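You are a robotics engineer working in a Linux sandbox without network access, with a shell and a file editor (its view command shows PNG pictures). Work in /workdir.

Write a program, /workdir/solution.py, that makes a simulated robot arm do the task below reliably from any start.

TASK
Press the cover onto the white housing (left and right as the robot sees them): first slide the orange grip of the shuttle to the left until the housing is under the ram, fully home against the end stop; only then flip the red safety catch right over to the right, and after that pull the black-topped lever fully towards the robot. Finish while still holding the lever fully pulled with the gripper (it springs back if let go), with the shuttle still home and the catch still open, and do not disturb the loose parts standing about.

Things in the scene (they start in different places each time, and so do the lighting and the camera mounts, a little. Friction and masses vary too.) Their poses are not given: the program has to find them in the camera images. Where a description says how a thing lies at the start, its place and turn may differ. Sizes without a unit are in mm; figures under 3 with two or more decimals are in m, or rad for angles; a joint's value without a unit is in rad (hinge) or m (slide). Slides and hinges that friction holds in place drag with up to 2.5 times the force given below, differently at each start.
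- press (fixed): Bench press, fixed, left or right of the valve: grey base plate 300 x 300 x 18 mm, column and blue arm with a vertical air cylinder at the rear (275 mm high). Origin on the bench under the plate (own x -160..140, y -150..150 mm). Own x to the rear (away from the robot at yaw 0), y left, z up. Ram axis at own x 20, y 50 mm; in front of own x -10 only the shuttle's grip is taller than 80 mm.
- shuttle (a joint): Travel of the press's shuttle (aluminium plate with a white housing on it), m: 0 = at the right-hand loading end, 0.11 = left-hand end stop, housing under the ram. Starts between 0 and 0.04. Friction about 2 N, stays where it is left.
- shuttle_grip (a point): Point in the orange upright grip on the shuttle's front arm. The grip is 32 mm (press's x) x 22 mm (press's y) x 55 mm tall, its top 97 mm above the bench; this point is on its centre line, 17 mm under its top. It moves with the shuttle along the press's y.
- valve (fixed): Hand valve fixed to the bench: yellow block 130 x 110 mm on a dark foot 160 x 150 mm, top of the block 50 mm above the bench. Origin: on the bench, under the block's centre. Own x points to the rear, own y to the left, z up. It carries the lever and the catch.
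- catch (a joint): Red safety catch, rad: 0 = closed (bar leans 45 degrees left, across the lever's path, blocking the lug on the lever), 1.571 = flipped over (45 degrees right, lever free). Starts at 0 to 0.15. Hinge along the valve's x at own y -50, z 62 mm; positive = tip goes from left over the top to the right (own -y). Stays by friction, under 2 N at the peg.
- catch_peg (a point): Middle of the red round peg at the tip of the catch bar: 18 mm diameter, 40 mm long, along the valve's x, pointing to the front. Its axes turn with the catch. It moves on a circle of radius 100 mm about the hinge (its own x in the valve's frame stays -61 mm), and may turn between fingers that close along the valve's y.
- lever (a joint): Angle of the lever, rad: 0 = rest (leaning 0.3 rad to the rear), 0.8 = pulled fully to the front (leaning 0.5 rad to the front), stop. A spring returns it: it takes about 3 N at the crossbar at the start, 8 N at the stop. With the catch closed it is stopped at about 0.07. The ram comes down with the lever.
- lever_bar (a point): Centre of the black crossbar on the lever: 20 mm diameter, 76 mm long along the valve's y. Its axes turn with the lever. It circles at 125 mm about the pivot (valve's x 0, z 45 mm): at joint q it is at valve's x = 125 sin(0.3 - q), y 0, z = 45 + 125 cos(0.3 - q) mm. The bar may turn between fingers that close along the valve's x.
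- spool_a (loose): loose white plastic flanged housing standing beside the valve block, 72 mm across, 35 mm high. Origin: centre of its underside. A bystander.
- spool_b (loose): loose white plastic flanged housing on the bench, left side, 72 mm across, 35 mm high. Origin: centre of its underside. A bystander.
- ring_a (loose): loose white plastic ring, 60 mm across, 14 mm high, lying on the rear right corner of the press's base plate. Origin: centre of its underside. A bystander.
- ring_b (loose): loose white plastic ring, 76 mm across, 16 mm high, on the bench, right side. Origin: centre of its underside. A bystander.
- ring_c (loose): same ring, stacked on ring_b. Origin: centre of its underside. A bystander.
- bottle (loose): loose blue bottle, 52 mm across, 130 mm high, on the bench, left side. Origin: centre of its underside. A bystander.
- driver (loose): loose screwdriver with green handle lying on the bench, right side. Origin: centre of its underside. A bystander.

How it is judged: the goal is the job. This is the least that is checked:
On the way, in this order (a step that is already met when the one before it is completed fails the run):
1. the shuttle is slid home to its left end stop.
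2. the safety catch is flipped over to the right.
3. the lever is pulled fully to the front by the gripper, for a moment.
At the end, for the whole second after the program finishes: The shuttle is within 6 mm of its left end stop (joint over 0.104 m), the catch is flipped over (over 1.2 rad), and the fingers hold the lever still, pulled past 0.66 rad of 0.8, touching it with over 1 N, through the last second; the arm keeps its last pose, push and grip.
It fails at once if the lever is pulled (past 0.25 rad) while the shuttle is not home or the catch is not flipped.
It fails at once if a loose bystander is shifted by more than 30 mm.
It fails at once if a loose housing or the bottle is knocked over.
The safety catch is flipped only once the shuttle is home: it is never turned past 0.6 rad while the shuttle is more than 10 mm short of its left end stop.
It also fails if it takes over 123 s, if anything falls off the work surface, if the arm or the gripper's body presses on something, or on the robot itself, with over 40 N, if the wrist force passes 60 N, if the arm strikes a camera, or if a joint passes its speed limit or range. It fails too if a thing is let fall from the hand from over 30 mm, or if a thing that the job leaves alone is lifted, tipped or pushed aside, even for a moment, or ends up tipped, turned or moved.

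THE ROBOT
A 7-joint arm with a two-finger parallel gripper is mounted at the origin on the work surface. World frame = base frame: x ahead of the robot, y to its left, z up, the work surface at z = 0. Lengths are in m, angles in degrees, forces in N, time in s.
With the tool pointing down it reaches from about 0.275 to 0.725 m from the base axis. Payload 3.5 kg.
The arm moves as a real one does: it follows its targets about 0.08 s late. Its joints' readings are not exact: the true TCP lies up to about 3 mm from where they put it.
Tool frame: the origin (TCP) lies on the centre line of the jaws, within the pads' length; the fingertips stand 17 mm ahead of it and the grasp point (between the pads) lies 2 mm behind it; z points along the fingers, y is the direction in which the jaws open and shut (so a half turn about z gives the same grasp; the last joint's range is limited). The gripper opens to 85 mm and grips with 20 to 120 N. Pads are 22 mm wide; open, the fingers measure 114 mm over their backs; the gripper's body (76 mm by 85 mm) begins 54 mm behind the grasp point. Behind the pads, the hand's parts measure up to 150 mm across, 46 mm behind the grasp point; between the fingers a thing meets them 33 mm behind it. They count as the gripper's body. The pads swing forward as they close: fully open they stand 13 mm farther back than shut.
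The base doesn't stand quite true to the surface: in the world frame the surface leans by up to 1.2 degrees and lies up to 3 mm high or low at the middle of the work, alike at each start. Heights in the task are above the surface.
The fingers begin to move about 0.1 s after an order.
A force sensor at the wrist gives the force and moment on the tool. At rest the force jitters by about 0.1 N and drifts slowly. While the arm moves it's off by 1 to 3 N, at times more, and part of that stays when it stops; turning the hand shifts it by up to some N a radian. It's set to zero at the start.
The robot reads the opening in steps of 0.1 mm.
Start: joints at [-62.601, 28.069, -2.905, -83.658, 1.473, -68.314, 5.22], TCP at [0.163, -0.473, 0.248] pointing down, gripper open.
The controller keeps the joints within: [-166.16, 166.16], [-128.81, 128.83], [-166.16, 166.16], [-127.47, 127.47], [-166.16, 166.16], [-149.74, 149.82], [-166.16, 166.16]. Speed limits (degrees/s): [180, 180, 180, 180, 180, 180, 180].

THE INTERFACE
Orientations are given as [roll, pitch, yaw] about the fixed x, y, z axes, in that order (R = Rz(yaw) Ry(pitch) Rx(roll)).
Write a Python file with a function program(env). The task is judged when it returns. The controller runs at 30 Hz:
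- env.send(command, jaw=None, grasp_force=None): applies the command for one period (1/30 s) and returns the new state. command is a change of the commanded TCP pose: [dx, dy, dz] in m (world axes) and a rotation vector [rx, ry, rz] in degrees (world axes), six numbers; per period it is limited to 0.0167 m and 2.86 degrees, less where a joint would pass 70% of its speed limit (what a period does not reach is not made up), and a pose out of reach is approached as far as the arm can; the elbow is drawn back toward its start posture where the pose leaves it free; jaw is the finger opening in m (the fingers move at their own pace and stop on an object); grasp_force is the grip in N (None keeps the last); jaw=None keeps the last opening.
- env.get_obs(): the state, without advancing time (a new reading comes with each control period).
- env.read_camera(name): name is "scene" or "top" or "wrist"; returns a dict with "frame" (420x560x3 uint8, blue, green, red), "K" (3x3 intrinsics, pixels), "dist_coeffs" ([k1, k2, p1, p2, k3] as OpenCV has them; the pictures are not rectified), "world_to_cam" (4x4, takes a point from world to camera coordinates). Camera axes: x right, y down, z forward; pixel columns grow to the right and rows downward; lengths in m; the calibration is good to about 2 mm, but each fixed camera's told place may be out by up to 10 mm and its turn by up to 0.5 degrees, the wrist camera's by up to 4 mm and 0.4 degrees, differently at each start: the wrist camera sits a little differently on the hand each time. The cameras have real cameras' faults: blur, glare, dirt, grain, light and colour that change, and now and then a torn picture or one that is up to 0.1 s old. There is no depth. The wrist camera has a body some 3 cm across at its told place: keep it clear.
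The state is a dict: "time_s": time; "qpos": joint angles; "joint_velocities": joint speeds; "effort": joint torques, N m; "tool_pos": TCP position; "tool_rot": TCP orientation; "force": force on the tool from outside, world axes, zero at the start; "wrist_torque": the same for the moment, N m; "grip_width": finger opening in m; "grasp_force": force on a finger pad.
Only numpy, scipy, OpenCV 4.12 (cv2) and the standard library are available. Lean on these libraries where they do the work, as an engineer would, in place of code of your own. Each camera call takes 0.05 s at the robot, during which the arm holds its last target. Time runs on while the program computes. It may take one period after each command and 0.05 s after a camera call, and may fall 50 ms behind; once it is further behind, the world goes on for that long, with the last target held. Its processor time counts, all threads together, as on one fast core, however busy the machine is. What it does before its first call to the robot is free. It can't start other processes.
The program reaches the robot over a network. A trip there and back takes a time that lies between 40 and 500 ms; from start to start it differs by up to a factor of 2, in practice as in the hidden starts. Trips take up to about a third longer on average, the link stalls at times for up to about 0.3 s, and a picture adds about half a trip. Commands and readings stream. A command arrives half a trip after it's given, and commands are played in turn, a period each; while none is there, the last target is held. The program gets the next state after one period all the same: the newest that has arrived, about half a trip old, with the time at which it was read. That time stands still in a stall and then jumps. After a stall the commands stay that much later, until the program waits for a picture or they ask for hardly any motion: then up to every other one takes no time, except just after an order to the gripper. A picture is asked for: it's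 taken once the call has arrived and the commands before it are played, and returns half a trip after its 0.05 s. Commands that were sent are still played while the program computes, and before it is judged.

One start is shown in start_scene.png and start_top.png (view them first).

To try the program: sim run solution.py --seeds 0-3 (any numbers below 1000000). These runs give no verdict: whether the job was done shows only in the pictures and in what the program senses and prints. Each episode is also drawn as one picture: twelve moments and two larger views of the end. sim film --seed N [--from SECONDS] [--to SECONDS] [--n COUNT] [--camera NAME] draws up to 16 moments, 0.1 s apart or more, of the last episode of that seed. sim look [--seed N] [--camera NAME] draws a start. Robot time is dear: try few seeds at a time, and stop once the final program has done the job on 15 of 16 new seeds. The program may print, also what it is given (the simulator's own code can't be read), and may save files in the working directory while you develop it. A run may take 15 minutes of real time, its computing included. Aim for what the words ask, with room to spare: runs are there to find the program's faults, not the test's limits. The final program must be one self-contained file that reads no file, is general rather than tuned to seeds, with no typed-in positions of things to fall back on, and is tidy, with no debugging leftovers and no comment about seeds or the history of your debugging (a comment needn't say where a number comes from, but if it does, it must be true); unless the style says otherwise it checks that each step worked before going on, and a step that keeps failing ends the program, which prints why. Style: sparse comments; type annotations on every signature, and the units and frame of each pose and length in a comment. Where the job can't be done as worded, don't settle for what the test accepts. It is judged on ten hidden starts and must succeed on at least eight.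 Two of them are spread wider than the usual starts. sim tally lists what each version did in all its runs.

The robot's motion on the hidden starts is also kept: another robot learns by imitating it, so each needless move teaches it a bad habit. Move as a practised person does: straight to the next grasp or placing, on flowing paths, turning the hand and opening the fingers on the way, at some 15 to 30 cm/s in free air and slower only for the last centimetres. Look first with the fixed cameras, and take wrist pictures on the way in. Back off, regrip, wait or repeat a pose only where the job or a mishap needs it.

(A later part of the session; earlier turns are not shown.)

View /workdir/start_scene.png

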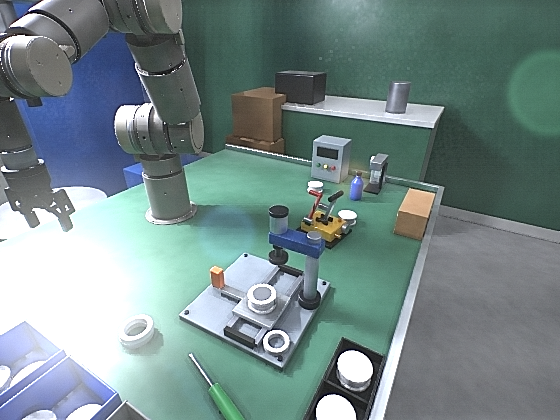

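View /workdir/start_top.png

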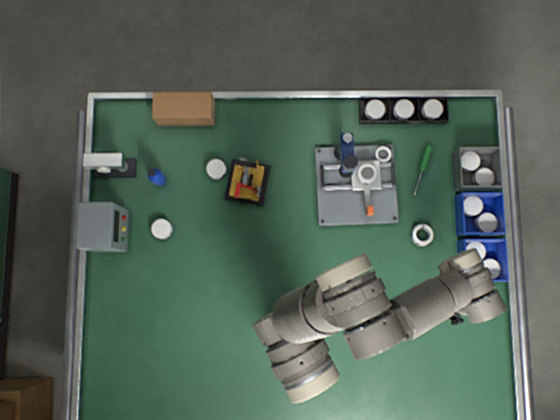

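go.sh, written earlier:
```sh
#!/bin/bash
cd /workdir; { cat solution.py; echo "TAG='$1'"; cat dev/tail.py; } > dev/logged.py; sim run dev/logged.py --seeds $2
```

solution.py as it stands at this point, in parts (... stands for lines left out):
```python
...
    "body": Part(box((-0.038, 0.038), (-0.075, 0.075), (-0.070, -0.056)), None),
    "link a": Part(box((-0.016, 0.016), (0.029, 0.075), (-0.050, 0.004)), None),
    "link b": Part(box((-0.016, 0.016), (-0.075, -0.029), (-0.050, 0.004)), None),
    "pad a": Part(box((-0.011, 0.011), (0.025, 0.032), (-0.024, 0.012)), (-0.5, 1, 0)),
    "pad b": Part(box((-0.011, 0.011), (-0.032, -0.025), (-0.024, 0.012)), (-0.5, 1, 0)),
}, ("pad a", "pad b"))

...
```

```bash
cd /workdir; sed -i 's/(-0.024, 0.012)/(-0.022, 0.015)/' solution.py; dev/go.sh a 1
cat > dev/show.py <<'E'
import sys,pickle; sys.path[:0]=['.','dev']
from solution import *
np.set_printoptions(suppress=True,linewidth=220,precision=1)
C={c.name:c for c in (SHUTTLE,CATCH,LEVER)}
R=pickle.load(open(sys.argv[1],'rb')); L=R['log']
for r in R['insp']:
    if 'at' in r: print(r['model'],r['at'][:3]*1000,np.degrees(r['at'][3:6]),round(r['at'][6],3),np.array(r['fo'][-1:])*1000)
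for r in R['drive']:
    c=C[r['name']]; at=r['at']; end=c.track(at,c.stop); on=end-c.track(at,c.stop-1e-3/c.arm); on/=np.linalg.norm(on); Rf=Rotation.from_euler('xyz',at[3:6]).inv()
    print(c.name); p=r['p0'].copy()
    for i in range(r['i0']-20,min(r['i1']+16,len(L))):
        cmd,j,o=L[i]
        if i>=r['i0']: p=p+cmd[:3]
        if i%2==0 or j is not None or i==r['i1']: print(i-r['i0'],'END' if i==r['i1'] else '',j,round(o['time_s'],2),'cmd %.1f got %.1f'%((p-end)@on*1000,(o['tool_pos']-end)@on*1000),'F',Rf.apply(o['force']-r['bias']),'res %.1f'%(-(o['force']-r['bias'])@on),'w %.1f g %.1f'%(o['grip_width']*1000,o['grasp_force']))
E
python3 dev/show.py data/run_a_*.pkl
```

```text
seed 1: ran (48.26 s, 1.37 s of it while the program computed)
  peaks (forces smoothed over 0.04 s; joint_speed as a share of its limit): {'wrist_N': 31.27, 'joint_speed': 0.43}
  printed:
    shuttle: at its stop
    catch: at its stop
    lever, try 1: its stop was not felt where it should be
    lever, try 2: its stop was not felt where it should be
    lever, try 3: its stop was not felt where it should be
    stopped: the lever failed 3 times
    run_a_28499.pkl
seed 1 drawn, picture: /workdir/pics/film_5_1.png
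1 run
press [ 586.2 -242.5   -6.1] [ 0.  -0.  12.4] 0.025 [[-2.6 -3.1 -1. ]]
valve [577.8 160.1   1.1] [ 0.6  0.7 -5.7] 0.147 [[-2.6 -3.1 -1. ]]
valve [575.3 159.7  -2.5] [ 0.3  0.7 -5.7] 1.624 [[-2.9 -1.5 -0.3]]
valve [575.4 159.7  -1.9] [ 0.2  0.7 -5.9] 1.625 [[-2.9 -1.5 -0.3]]
valve [575.4 160.   -2.2] [ 0.3  0.7 -5.8] 1.628 [[-2.9 -1.5 -0.3]]
shuttle
-19  None 4.47 cmd -84.0 got -83.5 F [ 0.8 -0.2  0.3] res 0.2 w 50.0 g 0.0
-17  0.0 4.53 cmd -84.0 got -83.9 F [ 1.3 -0.2  0.8] res 0.2 w 50.0 g 0.0
-15  None 4.6 cmd -84.0 got -83.9 F [ 1.3 -1.1  1.5] res 1.1 w 50.0 g 0.0
-13  None 4.67 cmd -84.0 got -84.0 F [ 1.2 -1.2 -1.2] res 1.2 w 50.0 g 0.0
-11  None 4.73 cmd -84.0 got -83.8 F [ 1.3 -0.2  0.9] res 0.2 w 50.0 g 0.0
-9  None 4.8 cmd -84.0 got -83.2 F [ 0.5 -0.1 -0.3] res 0.1 w 50.0 g 0.0
-7  None 4.87 cmd -84.0 got -82.9 F [ 0.8 -0.  -0.8] res 0.0 w 49.5 g 0.0
-5  None 4.93 cmd -84.0 got -82.9 F [-0.  -0.2 -0.6] res 0.2 w 40.5 g 0.0
-3  None 5.0 cmd -84.0 got -83.0 F [-0.1 -0.5  0.2] res 0.5 w 30.5 g 0.0
-1  None 5.07 cmd -84.0 got -83.4 F [ 0.2 -1.  -0.8] res 1.0 w 21.9 g 25.0
1  None 5.13 cmd -83.9 got -83.4 F [ 0.  -2.8 -6.4] res 2.8 w 21.9 g 24.6
3  None 5.2 cmd -83.0 got -83.4 F [-0.4 -2.1 -8.5] res 2.1 w 21.9 g 24.5
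5  None 5.27 cmd -80.6 got -83.4 F [-0.7 -1.7 -8.4] res 1.7 w 21.9 g 24.6
7  None 5.33 cmd -76.1 got -83.4 F [-1.2 -1.6 -8.8] res 1.6 w 21.9 g 24.3
9  None 5.4 cmd -69.8 got -83.4 F [-1.6 -1.5 -8.8] res 1.5 w 21.9 g 24.2
11  None 5.47 cmd -62.3 got -83.4 F [-1.8 -2.3 -9.7] res 2.3 w 21.9 g 24.4
13  None 5.53 cmd -54.4 got -82.8 F [ -1.   -3.1 -11.7] res 3.1 w 21.9 g 24.1
15  None 5.6 cmd -46.5 got -81.2 F [-5.2 -3.1 -4.7] res 3.1 w 21.9 g 25.6
17  None 5.67 cmd -38.6 got -77.7 F [-4.5 -5.1 -1.5] res 5.1 w 21.9 g 28.1
19  None 5.73 cmd -30.7 got -71.3 F [-5.3 -2.6 -0.5] res 2.6 w 21.9 g 28.1
21  None 5.8 cmd -22.8 got -63.5 F [-4.9 -3.8 -1.1] res 3.8 w 21.9 g 27.8
23  None 5.87 cmd -15.3 got -55.4 F [-5.3 -3.6 -0.5] res 3.6 w 21.9 g 27.7
25  None 5.93 cmd -8.9 got -47.4 F [-5.6 -3.4 -0.4] res 3.4 w 21.9 g 27.7
27  None 6.0 cmd -4.4 got -39.5 F [-7.3 -4.6  1.1] res 4.6 w 21.9 g 28.0
29  None 6.07 cmd -2.0 got -31.7 F [-5.6 -4.7  2.8] res 4.7 w 21.9 g 28.3
31  None 6.13 cmd -1.1 got -23.8 F [-5.8 -3.   1.8] res 3.0 w 21.9 g 28.5
33  None 6.2 cmd -1.0 got -16.3 F [-7.3 -2.   3.4] res 2.0 w 21.9 g 28.7
35  None 6.27 cmd -1.0 got -9.7 F [-7.1 -2.6  4.2] res 2.6 w 21.9 g 28.5
37  None 6.33 cmd -1.0 got -5.0 F [-7.5 -2.5  2.9] res 2.5 w 21.9 g 28.3
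39  None 6.4 cmd -0.8 got -2.5 F [-7.3 -1.9  4.3] res 1.9 w 21.9 g 28.3
41  None 6.47 cmd -0.4 got -1.7 F [-7.  -2.8  3.2] res 2.8 w 21.9 g 28.2
43  None 6.53 cmd 0.0 got -1.5 F [-4.6 -3.1  0. ] res 3.1 w 21.9 g 27.9
45  None 6.6 cmd 0.4 got -1.2 F [-3.  -4.4 -3.9] res 4.4 w 21.9 g 27.6
47  None 6.67 cmd 0.8 got -1.2 F [-1.3 -6.1 -8.2] res 6.1 w 21.9 g 27.6
49  None 6.73 cmd 1.2 got -1.2 F [-1.1 -7.3 -9.9] res 7.3 w 21.9 g 27.9
51  None 6.8 cmd 1.4 got -1.2 F [ -0.8  -8.8 -11.6] res 8.8 w 21.9 g 28.7
53  None 6.87 cmd 1.4 got -1.2 F [ -0.3 -10.4 -13.1] res 10.4 w 21.9 g 29.6
55 END 0.05 6.93 cmd 1.4 got -1.2 F [ -0.2 -12.2 -14.9] res 12.2 w 21.9 g 30.5
57  None 7.0 cmd 1.4 got -1.1 F [  0.4 -14.  -16.4] res 14.0 w 21.9 g 31.3
59  None 7.07 cmd 1.4 got -1.1 F [  0.7 -15.9 -18.2] res 15.9 w 21.9 g 32.2
61  None 7.13 cmd 1.4 got -1.1 F [  0.7 -16.1 -18.5] res 16.1 w 21.9 g 32.7
63  None 7.2 cmd 1.4 got -1.1 F [ -0.1 -15.5 -17.5] res 15.5 w 21.9 g 32.8
65  None 7.27 cmd 1.4 got -1.1 F [  0.3 -12.1 -18.7] res 12.1 w 22.4 g 11.5
67  None 7.33 cmd 1.5 got 0.8 F [0.3 0.  1. ] res -0.0 w 31.4 g 0.0
69  None 7.4 cmd 2.0 got 1.4 F [ 0.3 -0.4  0. ] res 0.4 w 41.4 g 0.0
catch
-19  None 10.78 cmd -99.2 got -147.3 F [-0.   2.4 -0.6] res 1.3 w 50.0 g 0.0
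-17  0.0 10.85 cmd -99.2 got -135.8 F [-1.5  0.9  1.5] res 1.7 w 50.0 g 0.0
-15  None 10.92 cmd -99.2 got -125.3 F [1.  0.2 1.3] res 1.1 w 50.0 g 0.0
-13  None 10.98 cmd -99.2 got -116.2 F [ 0.6 -0.9  0.9] res 0.0 w 50.0 g 0.0
-11  None 11.05 cmd -99.2 got -108.2 F [-1.2 -0.4  0.9] res 0.4 w 50.0 g 0.0
-9  None 11.12 cmd -99.2 got -102.0 F [ 0.5 -0.1 -0.7] res -0.6 w 50.0 g 0.0
-7  None 11.18 cmd -99.2 got -98.6 F [-0.3  0.2 -0.7] res -0.3 w 49.5 g 0.0
-5  None 11.25 cmd -99.2 got -97.9 F [ 0.1 -0.  -0.8] res -0.6 w 40.5 g 0.0
-3  None 11.32 cmd -99.2 got -98.4 F [0.  0.6 0.1] res 0.5 w 30.5 g 0.0
-1  None 11.38 cmd -99.2 got -98.5 F [-3.7  4.4  9.9] res 10.1 w 20.5 g 5.1
1  None 11.45 cmd -99.2 got -99.7 F [1.9 3.1 1.6] res 3.3 w 17.1 g 25.9
3  None 11.52 cmd -99.0 got -99.7 F [0.5 2.3 0.3] res 1.8 w 17.1 g 25.6
5  None 11.58 cmd -98.5 got -99.7 F [-1.1  4.3  4.6] res 6.3 w 17.1 g 26.1
7  None 11.65 cmd -97.5 got -99.7 F [0.3 2.5 3.2] res 4.0 w 17.1 g 26.0
9  None 11.72 cmd -95.6 got -99.7 F [1.1 3.1 0.7] res 2.7 w 17.1 g 25.7
11  None 11.78 cmd -92.8 got -99.7 F [0.7 4.3 0.9] res 3.7 w 17.1 g 25.8
13  None 11.85 cmd -89.2 got -99.6 F [ 2.1  2.3 -2.5] res -0.1 w 17.1 g 25.3
15  None 11.92 cmd -84.9 got -99.3 F [ 4.5  4.8 -4.7] res 0.1 w 17.1 g 25.1
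17  None 11.98 cmd -80.0 got -98.7 F [ 3.8  4.3 -3.1] res 0.9 w 17.1 g 25.1
19  None 12.05 cmd -74.6 got -97.5 F [ 2.1  7.5 -0.2] res 5.2 w 17.1 g 25.1
21  None 12.12 cmd -68.6 got -95.6 F [-1.8 10.4  4.4] res 10.5 w 17.1 g 25.3
23  None 12.18 cmd -62.2 got -93.0 F [-6.6 11.9 12.9] res 17.5 w 17.1 g 25.6
25  None 12.25 cmd -55.2 got -89.1 F [-4.7  9.7  8. ] res 12.6 w 17.1 g 25.1
27  None 12.32 cmd -47.9 got -83.1 F [-1.3  6.7  4.9] res 8.2 w 17.1 g 25.4
29  None 12.38 cmd -40.3 got -77.4 F [-1.1  6.5  4.8] res 8.0 w 17.1 g 25.4
31  None 12.45 cmd -32.3 got -71.1 F [-1.3  6.8  6.1] res 9.1 w 17.1 g 25.7
33  None 12.52 cmd -24.2 got -64.5 F [-2.7  5.9  7.5] res 9.4 w 17.1 g 25.6
35  None 12.58 cmd -16.3 got -57.3 F [-0.8  6.3  4.9] res 7.9 w 17.1 g 25.8
37  None 12.65 cmd -9.5 got -49.9 F [-1.2  4.7  5.5] res 7.2 w 17.1 g 25.8
39  None 12.72 cmd -4.7 got -42.2 F [-2.2  3.6  6.6] res 7.1 w 17.1 g 26.0
41  None 12.78 cmd -2.1 got -34.7 F [-2.7  4.1  3.5] res 5.4 w 17.1 g 25.4
43  None 12.85 cmd -1.1 got -26.7 F [-2.9  4.6  4.8] res 6.6 w 17.1 g 25.3
45  None 12.92 cmd -1.0 got -18.3 F [-1.5  3.6  6.2] res 6.9 w 17.1 g 25.0
47  None 12.98 cmd -1.0 got -10.8 F [-1.1  2.   3.3] res 3.7 w 17.1 g 24.7
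49  None 13.05 cmd -1.0 got -5.3 F [-1.5  4.7  3.4] res 5.7 w 17.1 g 25.0
51  None 13.12 cmd -0.8 got -2.2 F [-1.3  3.4  4.6] res 5.6 w 17.1 g 25.3
53  None 13.18 cmd -0.4 got -1.1 F [-1.9  1.3  5.9] res 5.1 w 17.1 g 25.5
55  None 13.25 cmd 0.0 got -1.0 F [-2.1 -0.3  7.3] res 4.9 w 17.1 g 25.6
57  None 13.32 cmd 0.4 got -0.9 F [-1.9 -0.8  8.1] res 5.1 w 17.1 g 25.7
59  None 13.38 cmd 0.8 got -0.9 F [-1.8 -1.3  8.8] res 5.3 w 17.1 g 25.8
61  None 13.45 cmd 1.2 got -0.8 F [-1.7 -1.3  9. ] res 5.4 w 17.1 g 25.7
63  None 13.52 cmd 1.6 got -0.5 F [-2.8 -0.3 11.6] res 8.0 w 17.1 g 26.1
65  None 13.58 cmd 2.0 got -0.4 F [-4.2  0.1 14.3] res 10.2 w 17.1 g 26.3
67  None 13.65 cmd 2.2 got -0.3 F [-5.2  1.  17.2] res 12.8 w 17.1 g 26.7
68 END 0.05 13.68 cmd 2.2 got -0.3 F [-5.8  1.1 18.7] res 13.9 w 17.1 g 26.8
69  None 13.72 cmd 2.2 got -0.2 F [-6.3  1.3 17.6] res 13.3 w 17.1 g 26.8
71  None 13.78 cmd 2.2 got -0.1 F [-7.8  2.3 22.4] res 17.4 w 17.1 g 27.2
73  None 13.85 cmd 2.2 got 0.1 F [-9.1  3.  25.2] res 19.9 w 17.1 g 27.6
75  None 13.92 cmd 2.0 got 0.2 F [-10.5   3.4  27.9] res 22.1 w 17.1 g 27.9
77  None 13.98 cmd 0.6 got 0.2 F [-10.8   4.2  29.3] res 23.6 w 17.1 g 28.0
79  None 14.05 cmd -3.3 got 1.1 F [-0.4 -0.5  1.2] res 0.5 w 21.9 g 0.0
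81  None 14.12 cmd -10.6 got 2.4 F [-0.  -0.2 -0.5] res -0.5 w 31.8 g 0.0
83  None 14.18 cmd -20.6 got 2.2 F [1.1 0.5 0.7] res 0.8 w 41.6 g 0.0
lever
-19  None 16.89 cmd -89.1 got -110.0 F [ 0.9 -0.2  1.5] res 1.5 w 50.0 g 0.0
-18  0.0 16.93 cmd -89.1 got -108.5 F [1.6 0.  2.4] res 2.5 w 50.0 g 0.0
-17  None 16.96 cmd -89.1 got -106.2 F [ 0.9 -0.2  3. ] res 2.2 w 50.0 g 0.0
-15  None 17.02 cmd -89.1 got -100.8 F [0.5 0.3 0.8] res 0.8 w 50.0 g 0.0
-13  None 17.09 cmd -89.1 got -96.2 F [ 0.1  0.3 -0.9] res -0.4 w 50.0 g 0.0
-11  None 17.16 cmd -89.1 got -92.4 F [ 0.8  1.2 -0.8] res 0.3 w 50.0 g 0.0
-9  None 17.23 cmd -89.1 got -89.9 F [ 0.5  0.5 -2.4] res -0.7 w 50.0 g 0.0
-7  None 17.29 cmd -89.1 got -88.9 F [ 0.6 -0.6 -1.1] res 0.0 w 45.3 g 0.0
-5  None 17.36 cmd -89.1 got -89.3 F [ 0.7 -0.6 -0.9] res 0.1 w 35.5 g 0.0
-3  None 17.43 cmd -89.1 got -89.1 F [ 0.2 -0.4 -0.9] res -0.3 w 25.5 g 0.0
-1  None 17.49 cmd -89.1 got -89.4 F [ 1.6 -0.3 -1.6] res 0.7 w 19.3 g 25.6
1  None 17.56 cmd -89.0 got -89.3 F [ 2.8 -0.6 -3. ] res 1.0 w 19.3 g 25.4
3  None 17.62 cmd -88.5 got -89.2 F [ 2.3 -0.7 -4.3] res -0.0 w 19.3 g 25.3
5  None 17.69 cmd -87.1 got -89.1 F [ 2.4 -0.4 -5.2] res -0.4 w 19.3 g 25.2
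7  None 17.76 cmd -84.4 got -89.1 F [ 2.3 -0.7 -5.5] res -0.6 w 19.3 g 25.2
9  None 17.82 cmd -80.4 got -89.0 F [ 2.3 -0.7 -5.8] res -0.8 w 19.3 g 25.2
11  None 17.89 cmd -75.6 got -89.0 F [ 2.6 -0.5 -6. ] res -0.5 w 19.3 g 25.1
13  None 17.96 cmd -70.3 got -88.6 F [ 3.2 -0.5 -7.3] res -0.7 w 19.3 g 25.1
15  None 18.02 cmd -64.7 got -87.4 F [ 4.9  1.1 -9.2] res -0.1 w 19.3 g 24.9
17  None 18.09 cmd -59.0 got -85.2 F [ 6.9  0.9 -8.3] res 2.1 w 19.3 g 24.8
19  None 18.16 cmd -53.2 got -81.4 F [ 6.5 -1.5 -6.7] res 2.5 w 19.3 g 24.7
21  None 18.23 cmd -47.2 got -76.9 F [ 6.  -1.5 -5.7] res 2.5 w 19.3 g 24.3
23  None 18.29 cmd -41.1 got -72.0 F [ 7.3 -0.6 -6.9] res 3.1 w 19.3 g 24.0
25  None 18.36 cmd -34.9 got -67.0 F [ 7.5 -0.8 -5.3] res 4.1 w 19.3 g 23.9
27  None 18.43 cmd -28.5 got -62.0 F [ 7.7 -0.1 -3.7] res 5.0 w 19.3 g 23.7
29  None 18.49 cmd -22.1 got -56.9 F [ 7.2 -0.2 -1. ] res 5.8 w 19.3 g 23.7
31  None 18.56 cmd -15.8 got -51.6 F [ 7.9 -1.1  1.4] res 7.6 w 19.3 g 23.7
33  None 18.62 cmd -10.0 got -46.3 F [ 8.1 -1.5  4.2] res 9.1 w 19.3 g 23.8
35  None 18.69 cmd -5.5 got -41.0 F [ 8.2 -1.6  9.5] res 11.8 w 19.3 g 23.9
37  None 18.76 cmd -2.6 got -35.6 F [ 7.3 -0.9 14.1] res 13.2 w 19.3 g 24.1
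39  None 18.82 cmd -1.4 got -29.1 F [ 8.1 -1.4 10. ] res 11.8 w 19.3 g 24.0
41  None 18.89 cmd -1.0 got -22.5 F [ 6.9 -1.8 10.1] res 10.9 w 19.3 g 24.1
43  None 18.96 cmd -1.0 got -16.4 F [ 7.4 -1.2  8.5] res 10.6 w 19.3 g 24.3
45  None 19.02 cmd -1.0 got -11.6 F [ 6.9 -1.1  8. ] res 9.9 w 19.3 g 24.3
47  None 19.09 cmd -1.0 got -8.5 F [ 6.4 -1.7  9.6] res 10.2 w 19.3 g 24.6
49  None 19.16 cmd -1.0 got -7.2 F [ 6.1 -0.6  9. ] res 9.7 w 19.3 g 24.5
51  None 19.23 cmd -1.0 got -7.1 F [7.8 0.5 7.6] res 10.5 w 19.3 g 24.3
53  None 19.29 cmd -1.0 got -7.0 F [ 8.6 -1.5  5.9] res 10.4 w 19.3 g 24.2
55  None 19.36 cmd -1.0 got -6.9 F [ 7.7 -1.4  7.5] res 10.4 w 19.3 g 24.3
57  None 19.43 cmd -1.0 got -6.8 F [ 7.9 -1.7  7.5] res 10.5 w 19.3 g 24.3
59  None 19.49 cmd -1.0 got -6.8 F [ 8.  -1.7  7.2] res 10.5 w 19.3 g 24.3
61  None 19.56 cmd -1.0 got -6.8 F [ 8.  -1.7  7. ] res 10.3 w 19.3 g 24.3
63  None 19.62 cmd -1.0 got -6.8 F [ 8.  -1.8  7. ] res 10.3 w 19.3 g 24.3
65  None 19.69 cmd -1.0 got -6.8 F [ 7.9 -1.8  7.1] res 10.4 w 19.3 g 24.3
67  None 19.76 cmd -1.0 got -6.9 F [ 8.  -1.7  7. ] res 10.3 w 19.3 g 24.3
69  None 19.82 cmd -1.0 got -6.9 F [ 7.9 -1.7  7. ] res 10.3 w 19.3 g 24.3
71  None 19.89 cmd -1.0 got -6.8 F [ 8.  -1.6  6.9] res 10.3 w 19.3 g 24.3
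73  None 19.96 cmd -1.0 got -6.8 F [ 7.9 -1.6  7. ] res 10.3 w 19.3 g 24.3
75  None 20.02 cmd -1.0 got -6.8 F [ 8.  -1.6  6.8] res 10.2 w 19.3 g 24.3
77  None 20.09 cmd -1.0 got -6.8 F [ 8.  -1.6  6.8] res 10.3 w 19.3 g 24.3
79  None 20.16 cmd -1.0 got -6.8 F [ 7.9 -1.6  6.9] res 10.3 w 19.3 g 24.3
81  None 20.23 cmd -1.0 got -6.9 F [ 8.  -1.6  6.9] res 10.3 w 19.3 g 24.3
83  None 20.29 cmd -1.0 got -6.8 F [ 8.  -1.6  6.8] res 10.2 w 19.3 g 24.3
85  None 20.36 cmd -1.0 got -6.8 F [ 7.9 -1.6  6.8] res 10.1 w 19.3 g 24.2
87  None 20.43 cmd -1.0 got -6.9 F [ 8.1 -1.6  6.7] res 10.3 w 19.3 g 24.2
89  None 20.49 cmd -1.0 got -6.9 F [ 8.  -1.6  6.8] res 10.3 w 19.3 g 24.2
91  None 20.56 cmd -1.0 got -6.9 F [ 8.  -1.7  6.7] res 10.2 w 19.3 g 24.2
93  None 20.62 cmd -1.0 got -6.9 F [ 8.  -1.7  6.7] res 10.2 w 19.3 g 24.2
95  None 20.69 cmd -1.0 got -6.9 F [ 8.  -1.7  6.7] res 10.3 w 19.3 g 24.2
97  None 20.76 cmd -1.0 got -6.9 F [ 8.  -1.7  6.8] res 10.3 w 19.3 g 24.2
99  None 20.82 cmd -1.0 got -6.9 F [ 8.  -1.6  6.8] res 10.3 w 19.3 g 24.2
101  None 20.89 cmd -1.0 got -6.9 F [ 8.  -1.7  6.7] res 10.2 w 19.3 g 24.2
103  None 20.96 cmd -1.0 got -6.9 F [ 8.  -1.6  6.6] res 10.2 w 19.3 g 24.2
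105  None 21.02 cmd -1.0 got -6.9 F [ 8.1 -1.7  6.7] res 10.3 w 19.3 g 24.2
107  None 21.09 cmd -1.0 got -6.9 F [ 8.1 -1.6  6.7] res 10.3 w 19.3 g 24.2
109  None 21.16 cmd -1.0 got -6.9 F [ 8.1 -1.7  6.7] res 10.3 w 19.3 g 24.2
111  None 21.23 cmd -1.0 got -6.9 F [ 8.1 -1.7  6.6] res 10.2 w 19.3 g 24.2
113  None 21.29 cmd -1.0 got -6.9 F [ 8.2 -1.6  6.7] res 10.4 w 19.3 g 24.2
115  None 21.36 cmd -1.0 got -6.9 F [ 8.1 -1.6  6.6] res 10.3 w 19.3 g 24.2
117  None 21.43 cmd -1.0 got -6.9 F [ 8.1 -1.6  6.7] res 10.3 w 19.3 g 24.2
119  None 21.49 cmd -1.0 got -6.9 F [ 8.1 -1.6  6.6] res 10.2 w 19.3 g 24.2
121  None 21.56 cmd -1.0 got -6.9 F [ 8.1 -1.6  6.6] res 10.3 w 19.3 g 24.2
123  None 21.62 cmd -1.0 got -6.9 F [ 8.1 -1.7  6.6] res 10.2 w 19.3 g 24.2
125  None 21.69 cmd -1.0 got -6.9 F [ 8.1 -1.5  6.6] res 10.3 w 19.3 g 24.2
127  None 21.76 cmd -1.0 got -6.9 F [ 8.1 -1.5  6.7] res 10.3 w 19.3 g 24.2
129  None 21.82 cmd -1.0 got -6.9 F [ 8.1 -1.6  6.6] res 10.3 w 19.3 g 24.2
131  None 21.89 cmd -1.0 got -6.9 F [ 8.1 -1.6  6.5] res 10.3 w 19.3 g 24.2
133  None 21.96 cmd -1.0 got -6.9 F [ 8.1 -1.6  6.6] res 10.3 w 19.3 g 24.2
135  None 22.02 cmd -1.0 got -6.9 F [ 8.1 -1.6  6.6] res 10.3 w 19.3 g 24.2
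137  None 22.09 cmd -1.0 got -6.9 F [ 8.1 -1.6  6.6] res 10.3 w 19.3 g 24.2
139  None 22.16 cmd -1.0 got -6.9 F [ 8.2 -1.6  6.5] res 10.3 w 19.3 g 24.2
141  None 22.23 cmd -1.0 got -6.9 F [ 8.2 -1.6  6.6] res 10.4 w 19.3 g 24.2
143  None 22.29 cmd -1.0 got -6.9 F [ 8.2 -1.6  6.6] res 10.3 w 19.3 g 24.2
145  None 22.36 cmd -1.0 got -6.9 F [ 8.2 -1.6  6.6] res 10.3 w 19.3 g 24.2
147  None 22.43 cmd -1.0 got -6.9 F [ 8.2 -1.6  6.4] res 10.2 w 19.3 g 24.2
149  None 22.49 cmd -1.0 got -6.9 F [ 8.2 -1.6  6.6] res 10.3 w 19.3 g 24.2
151  None 22.56 cmd -1.0 got -6.9 F [ 8.3 -1.7  6.6] res 10.4 w 19.3 g 24.2
153  None 22.62 cmd -1.0 got -6.9 F [ 8.1 -1.6  6.5] res 10.2 w 19.3 g 24.2
155  None 22.69 cmd -1.0 got -6.9 F [ 8.2 -1.6  6.6] res 10.4 w 19.3 g 24.2
157  None 22.76 cmd -1.0 got -6.9 F [ 8.2 -1.6  6.6] res 10.3 w 19.3 g 24.2
159  None 22.82 cmd -1.0 got -6.9 F [ 8.2 -1.6  6.5] res 10.3 w 19.3 g 24.2
< truncated lines 210-306 >
93  None 31.02 cmd -1.0 got -5.1 F [10.5  0.5 -0. ] res 9.3 w 19.3 g 23.7
95  None 31.09 cmd -1.0 got -5.1 F [10.7  0.6  0. ] res 9.4 w 19.3 g 23.7
97  None 31.16 cmd -1.0 got -5.1 F [10.8  0.6 -0.6] res 9.3 w 19.3 g 23.7
99  None 31.23 cmd -1.0 got -5.1 F [10.9  0.6 -0.7] res 9.3 w 19.3 g 23.6
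101  None 31.29 cmd -1.0 got -5.0 F [10.9  0.5 -1. ] res 9.1 w 19.3 g 23.6
103  None 31.36 cmd -1.0 got -5.0 F [11.1  0.5 -1.3] res 9.2 w 19.3 g 23.6
105  None 31.43 cmd -1.0 got -5.0 F [11.   0.5 -1.4] res 9.0 w 19.3 g 23.5
107  None 31.49 cmd -1.0 got -5.0 F [11.   0.5 -1.7] res 8.9 w 19.3 g 23.5
109  None 31.56 cmd -1.0 got -4.9 F [11.4  0.5 -2. ] res 9.1 w 19.3 g 23.5
111  None 31.62 cmd -1.0 got -4.9 F [11.5  0.5 -2.5] res 9.0 w 19.3 g 23.4
113  None 31.69 cmd -1.0 got -4.9 F [11.2  0.5 -2.8] res 8.6 w 19.3 g 23.4
115  None 31.76 cmd -1.0 got -4.9 F [11.6  0.8 -3. ] res 8.7 w 19.3 g 23.4
117  None 31.82 cmd -1.0 got -4.9 F [11.6  0.7 -3.2] res 8.6 w 19.3 g 23.4
119  None 31.89 cmd -1.0 got -4.8 F [11.3  0.9 -3.3] res 8.4 w 19.3 g 23.4
121  None 31.96 cmd -1.0 got -4.7 F [10.4  1.  -1.1] res 8.7 w 19.3 g 23.6
123  None 32.02 cmd -1.0 got -4.7 F [10.5  1.1 -1. ] res 8.7 w 19.3 g 23.6
125  None 32.09 cmd -1.0 got -4.7 F [10.6  1.1 -1.1] res 8.8 w 19.3 g 23.6
127  None 32.16 cmd -1.0 got -4.7 F [10.5  1.  -1.1] res 8.7 w 19.3 g 23.6
129  None 32.23 cmd -1.0 got -4.7 F [10.5  1.  -1. ] res 8.7 w 19.3 g 23.6
131  None 32.29 cmd -1.0 got -4.7 F [10.5  1.  -0.8] res 8.9 w 19.3 g 23.6
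133  None 32.36 cmd -1.0 got -4.7 F [10.4  1.1 -0.7] res 8.8 w 19.3 g 23.6
135  None 32.42 cmd -1.0 got -4.6 F [10.5  1.3 -0.8] res 8.8 w 19.3 g 23.6
137  None 32.49 cmd -1.0 got -4.6 F [10.4  1.3 -0.7] res 8.8 w 19.3 g 23.6
139  None 32.56 cmd -1.0 got -4.6 F [10.4  1.2 -0.6] res 8.9 w 19.3 g 23.6
141  None 32.62 cmd -1.0 got -4.6 F [10.4  1.2 -0.6] res 8.8 w 19.3 g 23.6
143  None 32.69 cmd -1.0 got -4.7 F [10.2  0.8 -0.8] res 8.6 w 19.3 g 23.6
145  None 32.76 cmd -1.0 got -4.7 F [10.1  0.9 -0.5] res 8.6 w 19.3 g 23.6
147  None 32.83 cmd -1.0 got -4.7 F [10.2  0.9 -0.5] res 8.7 w 19.3 g 23.6
149  None 32.89 cmd -1.0 got -4.7 F [10.2  0.9 -0.5] res 8.7 w 19.3 g 23.6
151  None 32.96 cmd -1.0 got -4.7 F [10.1  0.9 -0.6] res 8.6 w 19.3 g 23.6
153  None 33.02 cmd -1.0 got -4.7 F [10.2  0.9 -0.5] res 8.7 w 19.3 g 23.6
155  None 33.09 cmd -1.0 got -4.7 F [10.1  0.8 -0.5] res 8.6 w 19.3 g 23.6
157  None 33.16 cmd -1.0 got -4.7 F [10.   0.9 -0.5] res 8.6 w 19.3 g 23.6
159  None 33.23 cmd -1.0 got -4.7 F [10.   0.8 -0.4] res 8.6 w 19.3 g 23.6
161  None 33.29 cmd -1.0 got -4.7 F [10.1  0.8 -0.4] res 8.6 w 19.3 g 23.6
163  None 33.36 cmd -1.0 got -4.7 F [10.   0.9 -0.3] res 8.6 w 19.3 g 23.6
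165  None 33.42 cmd -1.0 got -4.7 F [10.   0.8 -0.4] res 8.6 w 19.3 g 23.6
167  None 33.49 cmd -1.0 got -4.7 F [ 9.9  0.8 -0.4] res 8.5 w 19.3 g 23.6
169  None 33.56 cmd -1.0 got -4.7 F [ 9.9  0.9 -0.4] res 8.5 w 19.3 g 23.6
171  None 33.62 cmd -1.0 got -4.7 F [ 9.9  0.8 -0.4] res 8.6 w 19.3 g 23.6
173  None 33.69 cmd -1.0 got -4.7 F [ 9.9  0.8 -0.4] res 8.6 w 19.3 g 23.6
175  None 33.76 cmd -1.0 got -4.7 F [ 9.9  0.8 -0.4] res 8.5 w 19.3 g 23.6
177  None 33.83 cmd -1.0 got -4.7 F [ 9.9  0.8 -0.4] res 8.5 w 19.3 g 23.6
179  None 33.89 cmd -1.0 got -4.7 F [ 9.9  0.7 -0.4] res 8.6 w 19.3 g 23.6
181  None 33.96 cmd -1.0 got -4.7 F [ 9.9  0.8 -0.4] res 8.6 w 19.3 g 23.6
183  None 34.02 cmd -1.0 got -4.7 F [ 9.9  0.7 -0.4] res 8.5 w 19.3 g 23.7
185  None 34.09 cmd -1.0 got -4.7 F [ 9.9  0.7 -0.3] res 8.5 w 19.3 g 23.7
187  None 34.16 cmd -1.0 got -4.7 F [ 9.9  0.7 -0.4] res 8.5 w 19.3 g 23.7
189  None 34.23 cmd -1.0 got -4.7 F [ 9.8  0.7 -0.3] res 8.5 w 19.3 g 23.7
191  None 34.29 cmd -1.0 got -4.7 F [ 9.9  0.7 -0.3] res 8.6 w 19.3 g 23.7
193  None 34.36 cmd -1.0 got -4.8 F [ 9.8  0.7 -0.3] res 8.5 w 19.3 g 23.7
195  None 34.42 cmd -1.0 got -4.8 F [ 9.9  0.7 -0.3] res 8.5 w 19.3 g 23.7
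197  None 34.49 cmd -1.0 got -4.8 F [ 9.8  0.7 -0.3] res 8.5 w 19.3 g 23.7
199  None 34.56 cmd -1.0 got -4.8 F [ 9.8  0.6 -0.2] res 8.6 w 19.3 g 23.7
201  None 34.62 cmd -1.0 got -4.8 F [ 9.8  0.7 -0.1] res 8.6 w 19.3 g 23.7
203  None 34.69 cmd -1.0 got -4.8 F [ 9.8  0.7 -0.2] res 8.5 w 19.3 g 23.7
205  None 34.76 cmd -1.0 got -4.8 F [ 9.8  0.6 -0.2] res 8.5 w 19.3 g 23.7
207  None 34.83 cmd -1.0 got -4.8 F [ 9.8  0.7 -0.3] res 8.5 w 19.3 g 23.7
209  None 34.89 cmd -1.0 got -4.8 F [ 9.8  0.6 -0.2] res 8.5 w 19.3 g 23.7
211  None 34.96 cmd -1.0 got -4.8 F [ 9.8  0.6 -0.1] res 8.6 w 19.3 g 23.7
213  None 35.02 cmd -1.0 got -4.8 F [ 9.8  0.6 -0.1] res 8.6 w 19.3 g 23.7
215  None 35.09 cmd -1.0 got -4.8 F [ 9.8  0.7 -0.1] res 8.5 w 19.3 g 23.7
217  None 35.16 cmd -1.0 got -4.8 F [ 9.8  0.6 -0.1] res 8.6 w 19.3 g 23.7
219  None 35.23 cmd -1.0 got -4.8 F [ 9.7  0.7 -0.1] res 8.5 w 19.3 g 23.7
221  None 35.29 cmd -1.0 got -4.8 F [ 9.7  0.7 -0.2] res 8.5 w 19.3 g 23.7
223 END 0.05 35.36 cmd -1.0 got -4.8 F [ 9.8  0.7 -0.1] res 8.6 w 19.3 g 23.7
225  None 35.42 cmd -1.0 got -4.8 F [ 9.8  0.6 -0. ] res 8.6 w 19.3 g 23.7
227  None 35.49 cmd -1.0 got -4.8 F [ 9.7  0.6 -0.1] res 8.5 w 19.3 g 23.7
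229  None 35.56 cmd -1.0 got -4.8 F [ 9.8  0.6 -0. ] res 8.6 w 19.3 g 23.7
231  None 35.62 cmd -1.3 got -4.8 F [ 9.7  0.6 -0. ] res 8.5 w 19.3 g 23.7
233  None 35.69 cmd -2.5 got -4.7 F [8.7 1.3 4.8] res 9.9 w 19.9 g 7.1
235  None 35.76 cmd -5.1 got -3.8 F [ 3.4 -0.8  4.1] res 4.9 w 28.9 g 2.7
237  None 35.83 cmd -10.2 got -3.6 F [4.6 1.1 2.8] res 5.4 w 38.8 g 2.7
lever
-19  None 37.67 cmd -89.1 got -108.9 F [0.1 1.  1.3] res 0.7 w 50.0 g 0.0
-18  0.0 37.7 cmd -89.1 got -106.8 F [-0.3  1.   1. ] res 0.2 w 50.0 g 0.0
-17  None 37.73 cmd -89.1 got -104.3 F [ 0.1  1.5 -1.1] res -0.5 w 50.0 g 0.0
-15  None 37.8 cmd -89.1 got -100.2 F [-0.1  0.7  0.7] res 0.3 w 50.0 g 0.0
-13  None 37.87 cmd -89.1 got -96.2 F [ 0.8 -0.6  0.3] res 0.8 w 50.0 g 0.0
-11  None 37.93 cmd -89.1 got -92.6 F [-1.2  0.  -0.3] res -1.2 w 50.0 g 0.0
-9  None 38.0 cmd -89.1 got -90.1 F [-0.3  0.3 -1.4] res -0.9 w 50.0 g 0.0
-7  None 38.07 cmd -89.1 got -89.3 F [-0.5  0.7 -1.5] res -1.1 w 45.3 g 0.0
-5  None 38.13 cmd -89.1 got -89.8 F [ 0.3  0.2 -0.2] res 0.2 w 35.5 g 0.0
-3  None 38.2 cmd -89.1 got -90.5 F [0.7 0.5 0.1] res 0.7 w 25.5 g 0.0
-1  None 38.27 cmd -89.1 got -90.3 F [-1.9  0.   2.3] res -0.6 w 19.3 g 24.4
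1  None 38.33 cmd -89.0 got -90.2 F [-1.4  0.2  6.3] res 1.8 w 19.4 g 24.8
3  None 38.4 cmd -88.5 got -90.2 F [-0.8 -0.2  4.4] res 1.4 w 19.3 g 24.6
5  None 38.47 cmd -87.1 got -90.2 F [-0.8  0.1  3.4] res 0.9 w 19.3 g 24.5
7  None 38.53 cmd -84.4 got -90.2 F [-0.3  0.1  3. ] res 1.2 w 19.3 g 24.5
9  None 38.6 cmd -80.4 got -90.2 F [-0.1  0.2  2.6] res 1.2 w 19.3 g 24.5
11  None 38.67 cmd -75.6 got -90.2 F [1.1 0.3 1.7] res 1.8 w 19.3 g 24.3
13  None 38.73 cmd -70.3 got -90.0 F [3.4 1.6 0.1] res 3.0 w 19.3 g 24.1
15  None 38.8 cmd -64.7 got -89.0 F [ 5.7  1.2 -0.5] res 4.8 w 19.3 g 24.0
17  None 38.87 cmd -59.0 got -86.7 F [ 7.3  1.6 -3.6] res 4.7 w 19.3 g 23.7
19  None 38.93 cmd -53.2 got -83.0 F [ 6.6  2.4 -3.1] res 4.4 w 19.3 g 23.5
21  None 39.0 cmd -47.2 got -78.6 F [ 5.6  1.9 -1.9] res 4.0 w 19.3 g 23.3
23  None 39.07 cmd -41.1 got -73.7 F [ 6.8  1.7 -1. ] res 5.5 w 19.3 g 23.2
25  None 39.13 cmd -34.9 got -68.8 F [6.9 0.7 0.8] res 6.5 w 19.3 g 23.1
27  None 39.2 cmd -28.5 got -63.8 F [7.4 1.3 3.6] res 8.2 w 19.3 g 23.0
29  None 39.27 cmd -22.1 got -58.7 F [7.4 0.6 6.5] res 9.7 w 19.3 g 23.1
31  None 39.33 cmd -15.8 got -53.5 F [6.6 1.8 9.6] res 10.4 w 19.3 g 23.2
33  None 39.4 cmd -10.0 got -48.3 F [ 6.1  0.9 13.7] res 11.9 w 19.3 g 23.4
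35  None 39.47 cmd -5.5 got -41.9 F [ 6.8  2.1 11.7] res 11.6 w 19.3 g 23.3
37  None 39.53 cmd -2.6 got -35.2 F [ 7.4  0.3 10.1] res 11.3 w 19.3 g 23.3
39  None 39.6 cmd -1.4 got -28.6 F [7.7 0.3 9.3] res 11.2 w 19.3 g 23.6
41  None 39.67 cmd -1.0 got -22.2 F [ 7.8 -0.1  8.5] res 10.9 w 19.3 g 23.6
43  None 39.73 cmd -1.0 got -16.3 F [7.1 1.2 9.6] res 10.8 w 19.3 g 23.8
45  None 39.8 cmd -1.0 got -11.5 F [6.7 1.2 9.7] res 10.5 w 19.3 g 23.9
47  None 39.87 cmd -1.0 got -8.4 F [ 5.8 -0.8  8.7] res 9.2 w 19.3 g 23.9
49  None 39.93 cmd -1.0 got -7.0 F [ 7.  -0.4  8.5] res 10.2 w 19.3 g 24.0
51  None 40.0 cmd -1.0 got -6.8 F [ 6.7 -0.2  8.3] res 9.9 w 19.3 g 24.0
53  None 40.07 cmd -1.0 got -6.8 F [7.2 0.1 8.1] res 10.1 w 19.3 g 24.0
55  None 40.13 cmd -1.0 got -6.8 F [7.3 0.3 7.7] res 10.1 w 19.3 g 23.9
57  None 40.2 cmd -1.0 got -6.8 F [7.7 0.5 7. ] res 10.1 w 19.3 g 23.8
59  None 40.27 cmd -1.0 got -6.8 F [8.1 0.5 6.3] res 10.1 w 19.3 g 23.8
61  None 40.33 cmd -1.0 got -6.7 F [8.1 0.5 5.7] res 9.8 w 19.3 g 23.7
63  None 40.4 cmd -1.0 got -6.7 F [8.3 0.6 5.3] res 9.8 w 19.3 g 23.6
65  None 40.47 cmd -1.0 got -6.6 F [8.4 0.7 4.8] res 9.7 w 19.3 g 23.6
67  None 40.53 cmd -1.0 got -6.6 F [8.4 0.9 4. ] res 9.3 w 19.3 g 23.5
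69  None 40.6 cmd -1.0 got -6.5 F [9.  0.8 3.8] res 9.7 w 19.3 g 23.5
71  None 40.67 cmd -1.0 got -6.5 F [9.1 0.8 3. ] res 9.4 w 19.3 g 23.4
73  None 40.73 cmd -1.0 got -6.4 F [9.5 0.9 2.5] res 9.5 w 19.3 g 23.4
75  None 40.8 cmd -1.0 got -6.4 F [9.5 1.1 2.1] res 9.4 w 19.3 g 23.3
77  None 40.87 cmd -1.0 got -6.4 F [9.9 1.1 1.5] res 9.4 w 19.3 g 23.2
79  None 40.93 cmd -1.0 got -6.3 F [9.9 1.1 1.3] res 9.3 w 19.3 g 23.2
81  None 41.0 cmd -1.0 got -6.3 F [10.2  1.4  1.3] res 9.6 w 19.3 g 23.2
83  None 41.07 cmd -1.0 got -6.2 F [10.4  1.3  0.4] res 9.3 w 19.3 g 23.1
85  None 41.13 cmd -1.0 got -6.2 F [10.5  1.4  0.3] res 9.3 w 19.3 g 23.1
87  None 41.2 cmd -1.0 got -6.1 F [10.7  1.3 -0.3] res 9.3 w 19.3 g 23.0
89  None 41.27 cmd -1.0 got -6.1 F [10.8  1.5 -0.5] res 9.3 w 19.3 g 23.0
91  None 41.33 cmd -1.0 got -6.0 F [10.9  1.5 -1.2] res 9.0 w 19.3 g 22.9
93  None 41.4 cmd -1.0 got -6.0 F [11.2  1.5 -1.8] res 9.0 w 19.3 g 22.9
95  None 41.47 cmd -1.0 got -6.0 F [11.   1.4 -1.8] res 8.8 w 19.3 g 22.8
97  None 41.53 cmd -1.0 got -6.0 F [11.4  1.6 -2.5] res 8.8 w 19.3 g 22.8
99  None 41.6 cmd -1.0 got -5.9 F [11.   1.7 -1.2] res 9.1 w 19.3 g 22.9
101  None 41.67 cmd -1.0 got -5.9 F [10.4  1.8 -0.5] res 8.9 w 19.3 g 23.0
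103  None 41.73 cmd -1.0 got -5.8 F [10.4  1.8 -0.2] res 9.0 w 19.3 g 23.0
105  None 41.8 cmd -1.0 got -5.8 F [10.4  1.8 -0. ] res 9.2 w 19.3 g 23.0
107  None 41.87 cmd -1.0 got -5.8 F [10.5  1.7 -0. ] res 9.2 w 19.3 g 23.0
109  None 41.93 cmd -1.0 got -5.7 F [10.5  2.   0.1] res 9.2 w 19.3 g 23.0
111  None 42.0 cmd -1.0 got -5.7 F [10.2  1.8  0.1] res 9.0 w 19.3 g 23.0
113  None 42.07 cmd -1.0 got -5.8 F [10.   1.7 -0.1] res 8.8 w 19.3 g 23.0
115  None 42.13 cmd -1.0 got -5.8 F [10.   1.7  0.3] res 8.9 w 19.3 g 23.0
117  None 42.2 cmd -1.0 got -5.8 F [10.1  1.7  0.1] res 8.9 w 19.3 g 23.0
119  None 42.27 cmd -1.0 got -5.8 F [9.9 1.7 0.2] res 8.8 w 19.3 g 23.0
121  None 42.33 cmd -1.0 got -5.8 F [10.   1.7  0.2] res 8.9 w 19.3 g 23.0
123  None 42.4 cmd -1.0 got -5.8 F [9.9 1.6 0.2] res 8.8 w 19.3 g 23.0
125  None 42.47 cmd -1.0 got -5.8 F [9.9 1.7 0.2] res 8.8 w 19.3 g 23.1
127  None 42.53 cmd -1.0 got -5.8 F [9.9 1.7 0.2] res 8.8 w 19.3 g 23.1
129  None 42.6 cmd -1.0 got -5.8 F [9.8 1.7 0.2] res 8.7 w 19.3 g 23.1
131  None 42.67 cmd -1.0 got -5.8 F [9.9 1.7 0.3] res 8.8 w 19.3 g 23.1
133  None 42.73 cmd -1.0 got -5.8 F [9.7 1.7 0.3] res 8.7 w 19.3 g 23.1
135  None 42.8 cmd -1.0 got -5.8 F [9.8 1.5 0.3] res 8.8 w 19.3 g 23.1
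137  None 42.87 cmd -1.0 got -5.9 F [9.7 1.5 0.2] res 8.6 w 19.3 g 23.1
139  None 42.93 cmd -1.0 got -5.9 F [9.7 1.5 0.2] res 8.6 w 19.3 g 23.1
141  None 43.0 cmd -1.0 got -5.9 F [9.7 1.5 0.3] res 8.7 w 19.3 g 23.1
143  None 43.07 cmd -1.0 got -5.9 F [9.7 1.5 0.3] res 8.7 w 19.3 g 23.1
145  None 43.13 cmd -1.0 got -5.9 F [9.6 1.5 0.4] res 8.6 w 19.3 g 23.1
147  None 43.2 cmd -1.0 got -5.9 F [9.6 1.6 0.4] res 8.6 w 19.3 g 23.1
149  None 43.27 cmd -1.0 got -5.9 F [9.6 1.6 0.4] res 8.6 w 19.3 g 23.1
151  None 43.33 cmd -1.0 got -5.9 F [9.5 1.6 0.4] res 8.6 w 19.3 g 23.1
153  None 43.4 cmd -1.0 got -5.9 F [9.4 1.5 0.4] res 8.5 w 19.3 g 23.1
155  None 43.47 cmd -1.0 got -5.9 F [9.5 1.5 0.5] res 8.6 w 19.3 g 23.1
157  None 43.53 cmd -1.0 got -5.9 F [9.4 1.5 0.5] res 8.5 w 19.3 g 23.1
159  None 43.6 cmd -1.0 got -5.9 F [9.6 1.5 0.4] res 8.6 w 19.3 g 23.1
161  None 43.67 cmd -1.0 got -5.9 F [9.5 1.5 0.5] res 8.6 w 19.3 g 23.1
163  None 43.73 cmd -1.0 got -5.9 F [9.5 1.5 0.5] res 8.6 w 19.3 g 23.1
165  None 43.8 cmd -1.0 got -5.9 F [9.5 1.4 0.5] res 8.5 w 19.3 g 23.1
167  None 43.87 cmd -1.0 got -5.9 F [9.5 1.4 0.5] res 8.6 w 19.3 g 23.1
169  None 43.93 cmd -1.0 got -5.9 F [9.5 1.4 0.4] res 8.6 w 19.3 g 23.1
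171  None 44.0 cmd -1.0 got -5.9 F [9.5 1.4 0.5] res 8.6 w 19.3 g 23.1
173  None 44.07 cmd -1.0 got -5.9 F [9.5 1.4 0.5] res 8.6 w 19.3 g 23.1
175  None 44.13 cmd -1.0 got -5.9 F [9.4 1.4 0.5] res 8.5 w 19.3 g 23.1
177  None 44.2 cmd -1.0 got -5.9 F [9.6 1.4 0.6] res 8.7 w 19.3 g 23.1
179  None 44.27 cmd -1.0 got -5.9 F [9.3 1.4 0.6] res 8.5 w 19.3 g 23.1
181  None 44.33 cmd -1.0 got -5.9 F [9.5 1.4 0.6] res 8.6 w 19.3 g 23.1
183  None 44.4 cmd -1.0 got -5.9 F [9.4 1.4 0.7] res 8.6 w 19.3 g 23.1
185  None 44.47 cmd -1.0 got -5.9 F [9.4 1.5 0.6] res 8.5 w 19.3 g 23.1
187  None 44.53 cmd -1.0 got -5.9 F [9.5 1.5 0.7] res 8.7 w 19.3 g 23.1
189  None 44.6 cmd -1.0 got -5.9 F [9.4 1.4 0.6] res 8.6 w 19.3 g 23.1
191  None 44.67 cmd -1.0 got -5.9 F [9.4 1.3 0.7] res 8.5 w 19.3 g 23.1
193  None 44.73 cmd -1.0 got -5.9 F [9.5 1.3 0.6] res 8.6 w 19.3 g 23.1
195  None 44.8 cmd -1.0 got -5.9 F [9.4 1.4 0.7] res 8.6 w 19.3 g 23.1
197  None 44.87 cmd -1.0 got -5.9 F [9.4 1.3 0.6] res 8.6 w 19.3 g 23.1
199  None 44.93 cmd -1.0 got -5.9 F [9.4 1.3 0.6] res 8.6 w 19.3 g 23.1
201  None 45.0 cmd -1.0 got -5.9 F [9.4 1.3 0.6] res 8.6 w 19.3 g 23.1
203  None 45.07 cmd -1.0 got -5.9 F [9.4 1.3 0.7] res 8.6 w 19.3 g 23.1
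205  None 45.13 cmd -1.0 got -5.9 F [9.4 1.3 0.7] res 8.6 w 19.3 g 23.1
207  None 45.2 cmd -1.0 got -5.9 F [9.3 1.3 0.8] res 8.6 w 19.3 g 23.1
209  None 45.27 cmd -1.0 got -5.9 F [9.3 1.3 0.7] res 8.5 w 19.3 g 23.1
211  None 45.33 cmd -1.0 got -5.9 F [9.2 1.3 0.7] res 8.4 w 19.3 g 23.1
213  None 45.4 cmd -1.0 got -5.9 F [9.3 1.2 0.8] res 8.6 w 19.3 g 23.1
215  None 45.47 cmd -1.0 got -5.9 F [9.4 1.3 0.8] res 8.6 w 19.3 g 23.1
217  None 45.53 cmd -1.0 got -6.0 F [9.4 1.2 0.7] res 8.6 w 19.3 g 23.1
219  None 45.6 cmd -1.0 got -5.9 F [9.3 1.2 0.7] res 8.5 w 19.3 g 23.1
221  None 45.67 cmd -1.0 got -6.0 F [9.3 1.2 0.7] res 8.5 w 19.3 g 23.1
223 END 0.05 45.73 cmd -1.0 got -6.0 F [9.4 1.1 0.7] res 8.6 w 19.3 g 23.1
225  None 45.8 cmd -1.0 got -6.0 F [9.3 1.2 0.7] res 8.5 w 19.3 g 23.1
227  None 45.87 cmd -1.0 got -6.0 F [9.3 1.2 0.8] res 8.6 w 19.3 g 23.1
229  None 45.93 cmd -1.0 got -6.0 F [9.3 1.3 0.7] res 8.5 w 19.3 g 23.1
231  None 46.0 cmd -1.0 got -6.0 F [9.2 1.3 0.8] res 8.5 w 19.3 g 23.1
233  None 46.07 cmd -1.0 got -5.9 F [8.5 1.9 4.3] res 9.6 w 19.9 g 6.9
235  None 46.13 cmd -1.0 got -4.9 F [3.6 0.2 3.8] res 5.0 w 28.9 g 2.6
237  None 46.2 cmd -1.0 got -4.6 F [4.9 1.2 2.2] res 5.4 w 38.8 g 2.7
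```

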